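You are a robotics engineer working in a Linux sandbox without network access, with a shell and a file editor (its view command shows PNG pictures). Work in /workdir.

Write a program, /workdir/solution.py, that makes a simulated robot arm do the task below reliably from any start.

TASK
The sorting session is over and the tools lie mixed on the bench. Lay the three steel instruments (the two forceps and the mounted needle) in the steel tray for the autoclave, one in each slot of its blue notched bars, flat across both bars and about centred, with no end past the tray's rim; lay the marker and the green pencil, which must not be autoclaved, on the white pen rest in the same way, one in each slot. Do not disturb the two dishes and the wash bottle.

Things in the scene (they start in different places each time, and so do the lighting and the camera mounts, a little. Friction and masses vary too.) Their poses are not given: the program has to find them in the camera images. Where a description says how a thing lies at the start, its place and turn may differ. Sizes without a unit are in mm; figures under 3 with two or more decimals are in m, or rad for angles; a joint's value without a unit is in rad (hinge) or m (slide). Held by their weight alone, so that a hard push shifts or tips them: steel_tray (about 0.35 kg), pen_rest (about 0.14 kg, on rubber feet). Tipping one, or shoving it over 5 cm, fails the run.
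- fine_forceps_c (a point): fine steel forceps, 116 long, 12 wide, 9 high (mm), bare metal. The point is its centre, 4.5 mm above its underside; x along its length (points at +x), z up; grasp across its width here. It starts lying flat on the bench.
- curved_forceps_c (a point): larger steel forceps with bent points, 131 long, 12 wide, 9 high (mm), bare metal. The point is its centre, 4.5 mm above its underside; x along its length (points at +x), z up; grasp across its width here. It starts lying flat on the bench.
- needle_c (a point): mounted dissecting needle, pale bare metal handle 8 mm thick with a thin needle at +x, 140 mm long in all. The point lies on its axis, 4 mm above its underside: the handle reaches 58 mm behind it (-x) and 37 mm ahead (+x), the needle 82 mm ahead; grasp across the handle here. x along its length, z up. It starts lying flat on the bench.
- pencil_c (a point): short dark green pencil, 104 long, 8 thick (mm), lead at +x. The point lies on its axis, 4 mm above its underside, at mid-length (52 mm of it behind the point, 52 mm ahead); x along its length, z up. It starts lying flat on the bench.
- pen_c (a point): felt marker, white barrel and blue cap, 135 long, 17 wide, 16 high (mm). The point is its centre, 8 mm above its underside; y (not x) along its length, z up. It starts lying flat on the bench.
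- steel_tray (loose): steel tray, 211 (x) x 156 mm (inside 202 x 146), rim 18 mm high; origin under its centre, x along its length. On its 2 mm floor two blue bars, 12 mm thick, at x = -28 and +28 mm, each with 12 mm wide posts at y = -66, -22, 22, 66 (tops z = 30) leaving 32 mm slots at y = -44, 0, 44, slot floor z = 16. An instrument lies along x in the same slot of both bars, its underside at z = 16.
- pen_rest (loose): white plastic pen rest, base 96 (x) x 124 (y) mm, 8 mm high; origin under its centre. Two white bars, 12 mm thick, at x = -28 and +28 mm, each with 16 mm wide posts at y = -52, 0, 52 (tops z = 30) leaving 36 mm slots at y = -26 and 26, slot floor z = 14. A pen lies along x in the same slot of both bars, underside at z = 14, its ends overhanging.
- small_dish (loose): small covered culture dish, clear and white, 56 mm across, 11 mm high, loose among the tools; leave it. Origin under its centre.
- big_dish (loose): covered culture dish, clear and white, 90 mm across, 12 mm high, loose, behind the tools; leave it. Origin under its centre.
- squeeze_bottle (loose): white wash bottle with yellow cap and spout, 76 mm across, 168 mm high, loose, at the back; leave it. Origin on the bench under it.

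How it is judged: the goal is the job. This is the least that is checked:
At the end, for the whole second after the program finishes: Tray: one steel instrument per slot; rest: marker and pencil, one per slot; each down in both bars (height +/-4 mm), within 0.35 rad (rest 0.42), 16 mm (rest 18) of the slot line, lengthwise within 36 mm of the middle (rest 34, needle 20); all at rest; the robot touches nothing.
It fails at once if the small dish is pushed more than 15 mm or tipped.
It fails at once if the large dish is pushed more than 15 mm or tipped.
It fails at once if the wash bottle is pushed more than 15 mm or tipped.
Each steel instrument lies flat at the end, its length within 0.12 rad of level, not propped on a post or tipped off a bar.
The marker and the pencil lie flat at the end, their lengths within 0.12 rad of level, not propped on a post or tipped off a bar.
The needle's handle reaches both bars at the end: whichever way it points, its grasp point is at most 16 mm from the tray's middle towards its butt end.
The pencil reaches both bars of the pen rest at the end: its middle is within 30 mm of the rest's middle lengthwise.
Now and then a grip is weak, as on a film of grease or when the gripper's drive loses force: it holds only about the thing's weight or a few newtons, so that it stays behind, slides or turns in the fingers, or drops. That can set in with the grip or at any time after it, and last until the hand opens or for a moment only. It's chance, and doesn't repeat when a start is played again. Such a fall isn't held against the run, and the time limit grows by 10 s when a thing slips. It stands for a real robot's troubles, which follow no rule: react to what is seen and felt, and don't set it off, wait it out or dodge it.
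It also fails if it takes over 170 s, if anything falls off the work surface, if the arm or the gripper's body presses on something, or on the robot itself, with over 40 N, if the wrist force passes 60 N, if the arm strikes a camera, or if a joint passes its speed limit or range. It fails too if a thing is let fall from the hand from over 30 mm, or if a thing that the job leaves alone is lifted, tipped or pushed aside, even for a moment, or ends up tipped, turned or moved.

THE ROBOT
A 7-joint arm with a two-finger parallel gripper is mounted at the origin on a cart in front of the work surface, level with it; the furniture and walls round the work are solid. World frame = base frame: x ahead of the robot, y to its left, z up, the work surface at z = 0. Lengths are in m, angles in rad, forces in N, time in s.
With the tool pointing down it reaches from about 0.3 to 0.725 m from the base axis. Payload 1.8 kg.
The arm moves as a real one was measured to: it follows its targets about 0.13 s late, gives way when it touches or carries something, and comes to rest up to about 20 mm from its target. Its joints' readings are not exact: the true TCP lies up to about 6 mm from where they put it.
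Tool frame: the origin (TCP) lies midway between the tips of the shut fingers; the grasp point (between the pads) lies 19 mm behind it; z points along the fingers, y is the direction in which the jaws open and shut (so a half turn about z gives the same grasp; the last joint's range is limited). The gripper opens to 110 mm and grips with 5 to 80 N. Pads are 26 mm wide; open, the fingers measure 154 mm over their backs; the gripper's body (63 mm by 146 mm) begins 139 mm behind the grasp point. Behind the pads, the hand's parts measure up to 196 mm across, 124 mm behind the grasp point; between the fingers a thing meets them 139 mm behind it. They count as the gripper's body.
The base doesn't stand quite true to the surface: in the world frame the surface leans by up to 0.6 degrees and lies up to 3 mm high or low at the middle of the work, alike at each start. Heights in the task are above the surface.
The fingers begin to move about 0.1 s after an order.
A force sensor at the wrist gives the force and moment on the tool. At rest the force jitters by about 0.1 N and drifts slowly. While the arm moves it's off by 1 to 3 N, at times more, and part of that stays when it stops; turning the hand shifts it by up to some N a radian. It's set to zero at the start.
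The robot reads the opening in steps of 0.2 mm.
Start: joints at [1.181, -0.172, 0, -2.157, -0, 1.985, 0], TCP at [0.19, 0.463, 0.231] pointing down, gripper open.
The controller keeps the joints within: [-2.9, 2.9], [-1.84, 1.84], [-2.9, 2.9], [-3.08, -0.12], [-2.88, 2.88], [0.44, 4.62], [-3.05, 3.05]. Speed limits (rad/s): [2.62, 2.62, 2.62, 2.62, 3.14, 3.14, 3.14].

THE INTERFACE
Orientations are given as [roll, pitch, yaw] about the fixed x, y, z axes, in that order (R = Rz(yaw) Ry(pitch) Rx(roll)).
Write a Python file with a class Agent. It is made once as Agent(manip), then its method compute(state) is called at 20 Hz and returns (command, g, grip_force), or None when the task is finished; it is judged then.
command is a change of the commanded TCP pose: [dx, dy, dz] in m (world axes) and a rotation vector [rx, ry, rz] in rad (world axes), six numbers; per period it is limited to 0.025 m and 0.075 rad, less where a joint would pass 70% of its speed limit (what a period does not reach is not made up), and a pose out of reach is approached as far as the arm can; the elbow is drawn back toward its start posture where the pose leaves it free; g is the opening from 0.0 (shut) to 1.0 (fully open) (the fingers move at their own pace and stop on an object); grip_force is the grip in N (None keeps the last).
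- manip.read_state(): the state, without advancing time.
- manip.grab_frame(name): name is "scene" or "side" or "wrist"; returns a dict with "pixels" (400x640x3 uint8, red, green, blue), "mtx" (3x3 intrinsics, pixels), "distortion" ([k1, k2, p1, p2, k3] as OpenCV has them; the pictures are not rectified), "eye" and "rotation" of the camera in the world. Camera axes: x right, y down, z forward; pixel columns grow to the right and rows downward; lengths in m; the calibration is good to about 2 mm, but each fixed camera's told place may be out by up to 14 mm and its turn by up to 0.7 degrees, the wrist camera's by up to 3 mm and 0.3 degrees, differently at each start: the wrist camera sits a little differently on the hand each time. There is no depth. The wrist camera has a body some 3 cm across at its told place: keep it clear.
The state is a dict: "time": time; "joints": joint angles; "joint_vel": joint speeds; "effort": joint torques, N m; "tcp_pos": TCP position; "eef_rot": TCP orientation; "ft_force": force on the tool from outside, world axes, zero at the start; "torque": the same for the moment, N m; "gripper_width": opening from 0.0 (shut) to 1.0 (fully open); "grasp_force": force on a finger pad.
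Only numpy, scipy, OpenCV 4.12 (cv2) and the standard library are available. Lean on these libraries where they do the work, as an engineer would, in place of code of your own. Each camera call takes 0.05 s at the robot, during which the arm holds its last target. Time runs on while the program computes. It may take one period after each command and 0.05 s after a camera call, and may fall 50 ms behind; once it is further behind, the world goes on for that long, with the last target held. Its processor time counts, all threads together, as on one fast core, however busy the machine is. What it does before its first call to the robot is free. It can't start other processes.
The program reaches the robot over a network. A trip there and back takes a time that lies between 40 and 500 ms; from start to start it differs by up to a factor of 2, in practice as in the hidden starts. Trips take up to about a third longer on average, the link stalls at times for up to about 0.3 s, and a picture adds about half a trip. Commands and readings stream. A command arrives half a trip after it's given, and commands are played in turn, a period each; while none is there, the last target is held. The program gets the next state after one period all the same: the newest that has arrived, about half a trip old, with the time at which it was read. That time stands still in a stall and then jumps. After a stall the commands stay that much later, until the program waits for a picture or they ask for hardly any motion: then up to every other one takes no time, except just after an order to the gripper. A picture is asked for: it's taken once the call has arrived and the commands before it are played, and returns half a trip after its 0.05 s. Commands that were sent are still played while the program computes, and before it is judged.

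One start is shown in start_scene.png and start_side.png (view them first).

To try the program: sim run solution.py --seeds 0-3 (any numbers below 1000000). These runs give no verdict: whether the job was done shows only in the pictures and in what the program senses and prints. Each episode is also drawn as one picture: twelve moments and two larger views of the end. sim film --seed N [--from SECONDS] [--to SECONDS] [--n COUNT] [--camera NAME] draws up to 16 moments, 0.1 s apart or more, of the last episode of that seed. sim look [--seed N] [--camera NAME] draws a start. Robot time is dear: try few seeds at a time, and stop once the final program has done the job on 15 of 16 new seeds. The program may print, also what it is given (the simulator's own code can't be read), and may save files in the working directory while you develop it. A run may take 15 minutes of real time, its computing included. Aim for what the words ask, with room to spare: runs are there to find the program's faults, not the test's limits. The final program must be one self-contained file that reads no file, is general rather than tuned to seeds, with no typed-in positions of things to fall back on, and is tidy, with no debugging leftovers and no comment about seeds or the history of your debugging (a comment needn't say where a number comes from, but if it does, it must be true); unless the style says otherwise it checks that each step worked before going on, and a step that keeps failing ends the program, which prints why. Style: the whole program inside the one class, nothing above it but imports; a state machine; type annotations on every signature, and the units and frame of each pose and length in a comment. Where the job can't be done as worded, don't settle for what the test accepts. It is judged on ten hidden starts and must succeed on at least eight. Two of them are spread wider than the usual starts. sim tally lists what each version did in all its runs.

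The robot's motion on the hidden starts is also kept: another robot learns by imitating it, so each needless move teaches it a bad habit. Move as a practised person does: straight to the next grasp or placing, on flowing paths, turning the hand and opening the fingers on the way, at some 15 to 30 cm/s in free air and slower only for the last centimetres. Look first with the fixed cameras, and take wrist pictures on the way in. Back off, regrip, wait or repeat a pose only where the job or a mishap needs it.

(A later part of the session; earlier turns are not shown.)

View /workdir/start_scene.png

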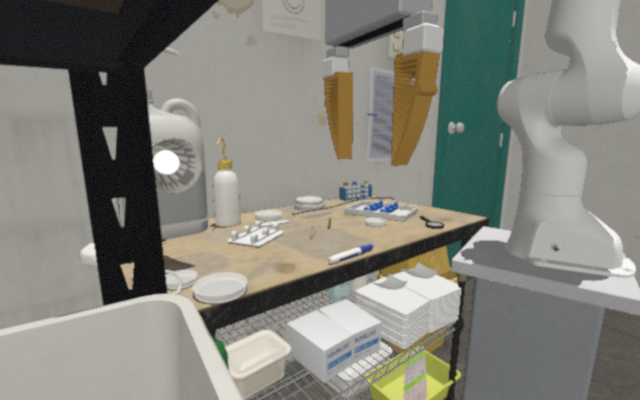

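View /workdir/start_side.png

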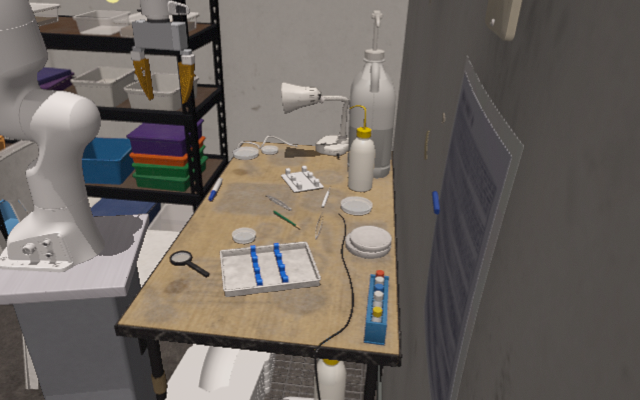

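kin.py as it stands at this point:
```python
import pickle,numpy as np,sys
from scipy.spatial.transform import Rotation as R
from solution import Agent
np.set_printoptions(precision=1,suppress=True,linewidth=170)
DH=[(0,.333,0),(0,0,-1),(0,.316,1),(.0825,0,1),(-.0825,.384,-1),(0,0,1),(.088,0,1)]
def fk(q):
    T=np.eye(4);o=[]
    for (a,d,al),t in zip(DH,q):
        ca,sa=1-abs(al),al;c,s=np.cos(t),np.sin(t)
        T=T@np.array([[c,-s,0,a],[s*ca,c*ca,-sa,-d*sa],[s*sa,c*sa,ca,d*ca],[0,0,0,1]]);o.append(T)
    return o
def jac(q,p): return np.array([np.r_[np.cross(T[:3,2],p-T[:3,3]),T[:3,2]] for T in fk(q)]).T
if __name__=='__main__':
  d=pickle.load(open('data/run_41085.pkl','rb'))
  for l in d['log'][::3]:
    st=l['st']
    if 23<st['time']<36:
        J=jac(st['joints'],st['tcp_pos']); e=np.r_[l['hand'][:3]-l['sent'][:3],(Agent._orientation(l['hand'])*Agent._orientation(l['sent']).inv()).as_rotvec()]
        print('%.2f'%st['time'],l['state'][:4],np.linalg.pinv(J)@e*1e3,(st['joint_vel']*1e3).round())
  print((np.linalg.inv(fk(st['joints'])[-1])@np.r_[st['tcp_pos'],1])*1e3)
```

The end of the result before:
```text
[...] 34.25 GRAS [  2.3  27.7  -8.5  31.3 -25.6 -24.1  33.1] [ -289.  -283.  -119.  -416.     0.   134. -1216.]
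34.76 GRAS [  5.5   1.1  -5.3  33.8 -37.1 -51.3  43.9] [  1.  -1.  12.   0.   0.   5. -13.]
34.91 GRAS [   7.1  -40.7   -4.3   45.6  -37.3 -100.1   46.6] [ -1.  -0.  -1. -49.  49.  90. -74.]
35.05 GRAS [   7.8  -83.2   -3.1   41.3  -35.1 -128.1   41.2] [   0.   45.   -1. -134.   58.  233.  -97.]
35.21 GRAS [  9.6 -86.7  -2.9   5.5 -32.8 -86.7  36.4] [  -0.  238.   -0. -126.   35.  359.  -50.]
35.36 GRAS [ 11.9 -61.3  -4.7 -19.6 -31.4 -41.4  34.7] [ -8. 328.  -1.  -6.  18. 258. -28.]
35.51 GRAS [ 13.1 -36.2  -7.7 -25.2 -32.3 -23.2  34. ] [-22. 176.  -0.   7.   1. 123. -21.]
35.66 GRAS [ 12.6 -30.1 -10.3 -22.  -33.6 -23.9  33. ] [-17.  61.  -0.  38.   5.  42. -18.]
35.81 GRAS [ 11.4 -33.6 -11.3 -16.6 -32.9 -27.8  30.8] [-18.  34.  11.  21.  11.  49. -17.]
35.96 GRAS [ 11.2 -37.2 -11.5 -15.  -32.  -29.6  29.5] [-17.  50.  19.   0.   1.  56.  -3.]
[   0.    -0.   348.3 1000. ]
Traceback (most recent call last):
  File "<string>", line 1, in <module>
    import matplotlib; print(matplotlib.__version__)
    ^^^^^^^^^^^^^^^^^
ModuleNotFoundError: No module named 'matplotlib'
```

```bash
cd /workdir; cat > fit.py <<'E'
from kin import *
from scipy.optimize import least_squares
import glob
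Q0=np.array([1.181,-.172,0,-2.157,0,1.985,0])
def pose(q):
    T=fk(q)[-1]; return T[:3,3]+.3483*T[:3,2],R.from_matrix(T[:3,:3])
def ik(q,p,r,g=.05):
    for i in range(3):
        pp,rr=pose(q); J=jac(q,pp); Ji=np.linalg.pinv(J); q=q+Ji@np.r_[p-pp,(r*rr.inv()).as_rotvec()]+(i==0)*g*(np.eye(7)-Ji@J)@(Q0-q)
    return q
def prep(sts,cmds,g,skip=(0,0)):
    ts=np.array([s['time'] for s in sts]); ti=ts.copy()
    for k in range(1,len(ti)): ti[k]=max(ti[k-1]+.05,ts[k]-.015)
    ti[:-1]=ti[1:]-.05
    q=Q0;U=[]
    for p,r in cmds: q=ik(q,p,r,g); U.append(q)
    Q=np.array([s['joints'] for s in sts]); J=np.array([jac(s['joints'],s['tcp_pos']) for s in sts])
    w=np.array([(s['tcp_pos'][2]>.007)*(not skip[0]<s['time']<skip[1])/(1+np.linalg.norm(s['joint_vel'])/.25) for s in sts])
    return ts,ti,np.array(U),Q,J,w
DT=.0125
def step(P,q,v,I,u):
    b,tau,m,ki,leak=P
    e=u-q; I=I+DT*(ki*e-leak*I); f=m*v/DT+e+I
    v=np.sign(f)*np.maximum(abs(f)-b,0)/(m/DT+tau)
    return q+v*DT,v,I
def sim(X,D):
    ts,ti,U,Q,J,w=D; P=X[:,:35].reshape(-1,5,7).transpose(1,0,2); T=np.arange(0,ts[-1]+.1,DT)
    u=np.array([np.interp(T,np.ravel(np.c_[ti,ti+.0499]),np.ravel(np.c_[np.r_[U[0,j],U[:-1,j]],U[:,j]])) for j in range(7)]).T
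    q=np.tile(U[0],(len(X),1));v=q*0;I=q*0;o=[]
    for k in range(len(T)): q,v,I=step(P,q,v,I,u[k]); o.append(q)
    o=np.array(o); f=np.clip((ts[:,None]-X[:,35])/DT,0,None); i=f.astype(int); a=(f-i)[...,None]; n=np.arange(len(X))
    e=o[i,n]*(1-a)+o[i+1,n]*a-Q[:,None]
    c=np.einsum('tij,tnj->tni',J,e)*[1,1,1,.2,.2,.2]
    return (np.concatenate([c,e*.05],2)*w[:,None,None]).transpose(1,0,2)*1e3
if __name__=='__main__':
  np.set_printoptions(precision=4)
  for g in (.03,.1,.3):
    Ds=[]
    for fn in glob.glob('data/probe_*')[:2]:
        log=pickle.load(open(fn,'rb'))[1]; Ds.append(prep([l[0] for l in log],[(l[1],R.from_rotvec(l[2])) for l in log],g))
    log=pickle.load(open('data/run_41085.pkl','rb'))['log']; Ds.append(prep([l['st'] for l in log],[(l['sent'][:3],Agent._orientation(l['sent'])) for l in log],g,(10.7,18)))
    F=lambda X:np.concatenate([sim(X,D).reshape(len(X),-1) for D in Ds],1)
    x=np.r_[[.02]*7,[.1]*7,[.005]*7,[.5]*7,[.5]*7,.2]; sc=x.copy()
    def Jf(x):
        r=F(np.vstack([x,x+np.diag(sc*.01)])); return ((r[1:]-r[0])/(sc*.01)[:,None]).T
    r=least_squares(lambda x:F(x[None])[0],x,Jf,bounds=(0,20),x_scale=sc,loss='soft_l1',max_nfev=30)
    print(g,r.cost,np.sqrt((r.fun.reshape(-1,13)**2).mean(0))[:6],r.x[35]); print(r.x[:35].reshape(5,7)); np.save('model_%g.npy'%g,r.x)
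E
time python3 fit.py
```

```text
0.03 38300.91862713509 [2.6488 2.2682 6.2963 1.5626 2.2203 1.1599] 0.06186922114098552
[[ 0.0049  0.0019  0.0007  0.0021  0.0176  0.0164  0.026 ]
 [ 0.2196  0.5579  0.3413  0.3532  0.5184  0.2987  0.4057]
 [ 0.0111  0.0225  0.0281  0.0299  0.045   0.0359  0.0233]
 [ 0.3135  8.6616  6.9461  0.0998 11.0695  0.4317 10.5619]
 [ 0.9113 19.1509 17.3367  0.     11.7757 18.0789 17.2186]]
0.1 38334.6736788539 [2.6051 2.2762 6.1792 1.5566 2.198  1.1505] 0.06943116503213269
[[ 0.0054  0.0011  0.0005  0.0017  0.01    0.0188  0.0212]
 [ 0.224   0.379   0.2979  0.3473  0.3188  0.3381  0.3059]
 [ 0.0091  0.0171  0.0244  0.0271  0.0312  0.0379  0.018 ]
 [ 0.3319  0.0216  4.0693  0.1009  1.9728  3.579   4.1829]
 [ 0.9562 14.1782 12.3869  0.     10.4262 19.6801 15.8818]]
0.3 38272.0280218266 [2.5814 2.252  6.1223 1.5643 2.1783 1.1878] 0.05498409626600604
[[ 0.0062  0.0014  0.0025  0.0017  0.0096  0.0159  0.0258]
 [ 0.2086  0.4398  0.2907  0.3591  0.3627  0.3     0.3795]
 [ 0.0238  0.0222  0.0299  0.0307  0.0345  0.0382  0.0237]
 [ 0.1006  2.0226  3.141   0.0987  4.3389  0.0052  8.0729]
 [ 1.1592 14.7795 10.2236  0.     16.8957 13.0074 16.2997]]

real	0m46.430s
user	1m39.513s
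sys	0m0.452s
```

```bash
cd /workdir; cat > fit2.py <<'E'
from fit import *
np.set_printoptions(precision=4)
def clean(D):
    ts,ti,U,Q,J,w=D; w=w.copy(); bad=False
    for k in range(1,len(ts)):
        if ti[k]-ti[k-1]>.15: bad=False; w[k]=0
        if ts[k]==ts[k-1]: bad=True
        if bad: w[k-3:k+1]=0
    print((w>0).mean(), np.percentile(ti-ts,[10,50,90])); return ts,ti,U,Q,J,w
Ds=[]
for fn in glob.glob('data/probe_*'):
    log=pickle.load(open(fn,'rb'))[1]; Ds.append(clean(prep([l[0] for l in log],[(l[1],R.from_rotvec(l[2])) for l in log],.1)))
log=pickle.load(open('data/run_41085.pkl','rb'))['log']; Ds.append(clean(prep([l['st'] for l in log],[(l['sent'][:3],Agent._orientation(l['sent'])) for l in log],.1,(10.7,18))))
for DD in (Ds[:3],Ds[3:]):
    F=lambda X:np.concatenate([sim(X,D).reshape(len(X),-1) for D in DD],1)
    x=np.r_[[.02]*7,[.1]*7,[.005]*7,[.5]*7,[.5]*7,.2]; sc=x.copy()
    def Jf(x):
        r=F(np.vstack([x,x+np.diag(sc*.01)])); return ((r[1:]-r[0])/(sc*.01)[:,None]).T
    r=least_squares(lambda x:F(x[None])[0],x,Jf,bounds=(0,np.r_[[2]*35,.4]),x_scale=sc,loss='soft_l1',max_nfev=40)
    print(r.cost,np.sqrt((r.fun.reshape(-1,13)**2).mean(0))[:6],r.x[35]); print(r.x[:35].reshape(5,7)); np.save('model.npy',r.x)
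E
python3 fit2.py
```

```text
0.9849624060150376 [-0.015  -0.015   0.0016]
0.9849624060150376 [-0.015  -0.0067  0.0059]
0.6917293233082706 [-0.015  -0.015   0.0017]
0.3994197292069632 [-0.015  -0.0066  0.01  ]
21373.336240504654 [1.0777 1.3759 5.4933 1.0035 2.0416 0.7897] 0.0002220086751335715
[[0.009  0.0038 0.0037 0.0127 0.0058 0.0297 0.0175]
 [0.2237 0.3047 0.2783 0.2357 0.2955 0.2604 0.2851]
 [0.0402 0.0489 0.0298 0.0489 0.     0.0614 0.024 ]
 [0.108  0.5067 0.     0.2211 0.     0.0451 0.    ]
 [1.8852 0.3144 1.9953 0.     1.9999 0.0972 2.    ]]
9855.16489446005 [1.7937 1.1716 2.5088 1.0188 0.9227 0.5488] 0.14057395992516417
[[0.0023 0.0195 0.0013 0.0005 0.0133 0.0577 0.0184]
 [0.1457 0.1647 0.1285 0.2689 0.1661 0.1347 0.1647]
 [0.0101 0.0075 0.0146 0.0132 0.0167 0.     0.0058]
 [0.221  0.     0.0221 0.1218 0.     1.2916 0.0117]
 [0.5011 1.9799 1.7307 0.     1.9998 1.0041 0.1012]]
```

```bash
cd /workdir; cat > f3.py <<'E'
from fit import *
log=pickle.load(open(glob.glob('data/probe_*')[0],'rb'))[1]; D=prep([l[0] for l in log],[(l[1],R.from_rotvec(l[2])) for l in log],.1)
ts,ti,U,Q,J,w=D
for k in range(0,len(ts),6): print('%.2f'%ts[k],(pose(Q[k])[0]-log[k][0]['tcp_pos'])*1e3,(U[k]-Q[k])*1e3,(log[k][0]['joint_vel']*1e3).round())
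E
python3 f3.py
```

```text
0.00 [ 0. -0. -0.] [-0.7 -1.1 -0.7 -1.1 -0.1  0.1  0. ] [-1. -0.  1.  1.  0.  0.  0.]
0.84 [ 0. -0.  0.] [-30.6 -43.5 -29.2 -45.4  -7.2   2.5   1.4] [ -9.  -1. -35. -12.  -0.   1.   0.]
1.14 [ 0. -0. -0.] [ -68.1 -105.1  -62.5  -95.2  -29.5    3.     0.4] [-194. -109. -175. -144.   -1.   -0.    0.]
1.44 [ 0. -0.  0.] [-80.4 -94.2 -83.4 -77.8 -50.    0.3  -8. ] [-314. -241. -243. -216.  -95.   -0.  -17.]
1.74 [ 0. -0.  0.] [ -70.3  -40.3 -100.   -24.3  -53.3   -1.1  -11. ] [-336. -113. -220.  -96.  -93.    1.  -42.]
2.04 [ 0. -0.  0.] [-22.7  -2.9 -99.7  14.6 -44.6  -0.4  -5.3] [-355.    1. -193.   -1.  -46.   -3.  -93.]
2.34 [ 0. -0.  0.] [ 50.2  10.2 -80.7  26.6 -40.4  -0.   11. ] [-238.    0.  -55.   25.   -0.    1.  -50.]
2.64 [ 0. -0.  0.] [ 89.9  10.2 -78.1  20.6 -40.2  -0.   18. ] [-40.   2.  22.   5.   1.  -1.   0.]
2.93 [ 0. -0. -0.] [ 108.9    7.6 -100.3   20.5  -40.1   -0.3   17.9] [-86.  11.  94.  -0.   0.   1.   0.]
3.24 [ 0. -0.  0.] [ 135.8    5.2 -125.6   20.5  -40.1   -0.8   20.6] [-84.   5.  75.  -0.   0.   1. -14.]
3.77 [ 0. -0.  0.] [ 146.3  -11.6 -162.8    8.2  -48.6   -2.3   44.3] [-22.   1.  16.   1.  -1.  -0.  -0.]
4.05 [ 0. -0. -0.] [ 118.2  -49.6 -200.1  -20.5  -73.9   -6.8  100.2] [-225.   -0.   -1.    0.    1.    0.    0.]
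4.36 [ 0. -0.  0.] [ 135.4  -77.7 -241.   -34.6 -101.7  -12.1  143.6] [-339.   -0.  -69.  -21.    1.    0.  124.]
4.67 [ 0. -0.  0.] [ 171.9  -74.8 -255.4  -20.5 -119.7  -14.8  150.2] [-344.  -37. -101.  -23.    0.   -0.  131.]
4.97 [ 0. -0.  0.] [ 232.6  -63.7 -257.2   -9.1 -125.3  -15.2  137.2] [-274.   -0.  -39.    1.    0.    2.   93.]
5.25 [ 0. -0. -0.] [ 286.   -63.3 -254.4   -8.8 -125.   -15.1  121.4] [-88.  -0.  -1.   0.   0.   1.  12.]
5.56 [ 0. -0.  0.] [ 304.   -63.1 -269.1   -8.8 -124.8  -15.   118.2] [-74.  -0.  91.  -1.  -0.   0.   5.]
5.87 [ 0. -0.  0.] [ 328.5  -63.1 -294.    -8.8 -124.6  -15.   118. ] [-80.   0.  73.  -0.   1.  -1.  -1.]
6.54 [ 0. -0.  0.] [ 356.6  -64.  -332.1  -10.2 -127.8  -13.4  108. ] [-0.  0.  0.  0. -0. -0.  0.]
6.83 [-0. -0. -0.] [ 338.6  -63.9 -384.6  -13.7 -146.5   -1.5   39.4] [-120.    1.   -0.  -13.   -1.   -0.  -35.]
7.15 [ 0. -0.  0.] [ 364.6  -43.8 -453.5    4.7 -163.6   15.1   -3.3] [-227.    1. -139.  -31.   -1.   55. -346.]
7.44 [-0. -0.  0.] [ 406.4  -11.  -491.6   39.5 -160.2   13.4   -8.8] [-259.   98. -183.   -0.    0.  122. -425.]
7.75 [-0. -0.  0.] [ 468.    -5.6 -509.1   62.1 -140.5   -4.8   21.5] [-227.  170. -105.   96.    0.   76. -341.]
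8.04 [-0. -0.  0.] [ 521.   -43.9 -503.1   34.9 -135.1  -14.9   80.5] [-142.  128.   -0.   95.    0.   18. -149.]
8.32 [-0. -0. -0.] [ 541.1  -61.2 -508.8   21.6 -134.4  -15.9   96. ] [-74.   7.  87.   7.   0.  -1.  -1.]
8.63 [-0. -0. -0.] [ 567.6  -61.  -538.5   21.5 -134.   -15.8   95.9] [-95.   0.  92.   0.   0.   0.  -6.]
8.94 [-0. -0.  0.] [ 595.3  -61.5 -563.5   20.1 -134.1  -15.   100.2] [-85.   2.  81.   0.   1.  -0.  -9.]
9.46 [-0. -0. -0.] [ 630.5  -79.1 -555.4  -34.9 -148.    20.9  161. ] [-40.  11.  90.  -0.  28.   1.   0.]
9.74 [-0. -0.  0.] [ 660.4  -88.6 -536.2 -101.7 -161.1   71.5  251. ] [   1.    1.  246. -206.   46.  183.  198.]
10.06 [-0. -0. -0.] [ 690.4  -64.6 -561.2  -92.3 -155.1   80.4  262.2] [ 121.   -0.  279. -295.   58.  281.  367.]
10.35 [-0. -0.  0.] [ 684.4  -23.3 -584.8  -53.  -139.    70.6  226.6] [ 172.    0.  232. -236.   54.  255.  364.]
10.66 [ 0. -0. -0.] [ 650.7  -15.7 -621.4  -11.4 -136.5   28.8  156.4] [116.  65. 110. -85.  18. 150. 211.]
10.96 [-0. -0. -0.] [ 631.9  -29.3 -630.3   -2.9 -137.3    8.2  129.1] [ 2.  8.  1. -0. -0.  9.  1.]
11.25 [ 0. -0. -0.] [ 630.9  -29.3 -629.3   -3.  -137.     7.6  128.6] [ 0. -0.  0. -1. -1.  0.  1.]
11.56 [ 0. -0.  0.] [ 630.4  -29.3 -628.8   -3.  -136.8    7.6  128. ] [-0. -0. -0. -0. -0.  0.  1.]
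12.06 [ 0. -0. -0.] [ 622.   -21.3 -612.3   -6.1 -129.4   16.7  217.8] [ 4. -1.  0.  1.  0.  2. 85.]
12.34 [-0. -0.  0.] [ 604.     2.  -575.3  -13.2 -107.3   40.   410.5] [ 40.  22.   0. -19.   1.  50. 669.]
12.66 [-0. -0. -0.] [ 589.7   17.  -554.   -12.1  -81.5   48.1  472.1] [   0.   80.  117.  -31.    1.  108. 1213.]
12.94 [-0. -0.  0.] [ 591.9   20.8 -560.7   -9.7  -61.1   47.1  441.3] [  11.   94.  102.  -19.    1.  109. 1284.]
13.26 [ 0. -0. -0.] [ 595.4    8.4 -579.6   -7.3  -51.6   32.4  250.7] [ 36.  74.  39.  -5.   1.  75. 920.]
13.54 [ 0. -0. -0.] [ 593.5   -6.4 -590.9   -6.9  -52.5   19.    88.2] [ 22.  25.  -0.   0.  -0.  18. 226.]
13.85 [ 0. -0. -0.] [ 594.8   -8.  -595.1   -6.9  -53.2   17.8   65.9] [ 18.   0. -11.  -1.  -0.  -1.  16.]
14.16 [ 0. -0.  0.] [ 585.9   -8.  -586.7   -6.9  -53.5   17.8   64.3] [ 41.  -0. -42.  -1.  -1.  -0.   2.]
14.46 [ 0. -0. -0.] [ 575.5   -8.1 -576.1   -6.9  -53.7   17.8   64.1] [ 38.   0. -37.  -0.  -1.  -1.   2.]
14.75 [ 0. -0. -0.] [ 565.9   -8.1 -566.6   -6.9  -53.8   17.8   63.7] [ 33.  -1. -33.  -0.   1.  -0.   1.]
```

```bash
cd /workdir; sed -i 's/    for p,r in cmds: q=ik(q,p,r,g); U.append(q)/    for k,(p,r) in enumerate(cmds): U.append(ik(sts[min(np.searchsorted(ts,ti[k]+.36),len(ts)-1)]["joints"],p,r,0))/' fit.py; sed -i 's/q=np.tile(U\[0\]/q=np.tile(Q[0]/' fit.py; python3 fit2.py; python3 -c "
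import pickle,numpy as np
for l in pickle.load(open('data/run_41085.pkl','rb'))['log'][:600:30]: print(l['st']['joints'].round(2))"
```

```text
0.9849624060150376 [-0.015  -0.015   0.0016]
0.9849624060150376 [-0.015  -0.0067  0.0059]
0.6917293233082706 [-0.015  -0.015   0.0017]
0.3994197292069632 [-0.015  -0.0066  0.01  ]
1155.2901748780585 [1.3399 0.7522 0.8832 0.274  0.7068 0.4767] 0.07506437953387049
[[0.0073 0.028  0.0022 0.017  0.0218 0.0069 0.0172]
 [0.1975 0.3432 0.1827 0.2986 0.0802 0.3024 0.2052]
 [0.0218 0.     0.0177 0.0049 0.024  0.0279 0.0129]
 [0.0286 0.9691 0.0311 0.5417 0.0736 0.0588 0.0381]
 [0.7725 0.6489 1.8464 0.0742 1.7178 1.7388 1.8181]]
914.6964516414105 [0.7111 0.5268 1.335  0.2816 0.4886 0.4397] 0.19685601282750312
[[0.0038 0.     0.005  0.0025 0.0201 0.0121 0.0211]
 [0.0933 0.1246 0.0841 0.1358 0.0481 0.1493 0.0969]
 [0.0053 0.0112 0.0068 0.0052 0.0002 0.0042 0.    ]
 [0.1033 0.     1.2704 0.     0.     0.4156 0.0432]
 [0.1405 0.4023 2.     1.9986 2.     2.     0.0599]]
[ 1.18 -0.17 -0.   -2.16  0.    1.99  0.  ]
[ 0.95 -0.21 -0.31 -2.56 -0.07  2.37 -0.85]
[ 0.68 -0.32 -0.09 -2.55 -0.05  2.23  0.2 ]
[ 0.49 -0.27  0.09 -2.57  0.03  2.29  1.45]
[ 0.44  0.06  0.1  -2.56  0.02  2.61  2.05]
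[ 0.52  0.13  0.09 -2.18 -0.01  2.34  1.59]
[ 0.55  0.67  0.1  -1.42 -0.11  2.09  0.89]
[ 0.57  0.68  0.07 -1.46 -0.06  2.13  0.84]
[ 0.6   0.69  0.04 -1.48 -0.03  2.15  0.83]
[ 0.55  0.49 -0.03 -1.73  0.03  2.21  0.84]
[ 0.46  0.44 -0.06 -1.91  0.04  2.35  0.86]
[ 0.44  0.49 -0.04 -1.89  0.04  2.38  0.86]
[ 0.58  0.61  0.05 -1.56 -0.03  2.16  0.86]
[ 0.59  0.57  0.04 -1.55 -0.03  2.13  0.83]
[ 0.34 -0.05 -0.08 -2.48 -0.    2.44  0.18]
[ 0.34  0.1  -0.06 -2.44  0.01  2.55  0.18]
[ 0.32  0.14 -0.04 -2.44  0.02  2.58  0.19]
[ 0.53  0.53  0.04 -1.69 -0.02  2.19  0.79]
[ 0.55  0.55  0.03 -1.73 -0.02  2.28  0.79]
[ 0.2   0.11 -0.05 -2.25 -0.01  2.35 -0.5 ]
```

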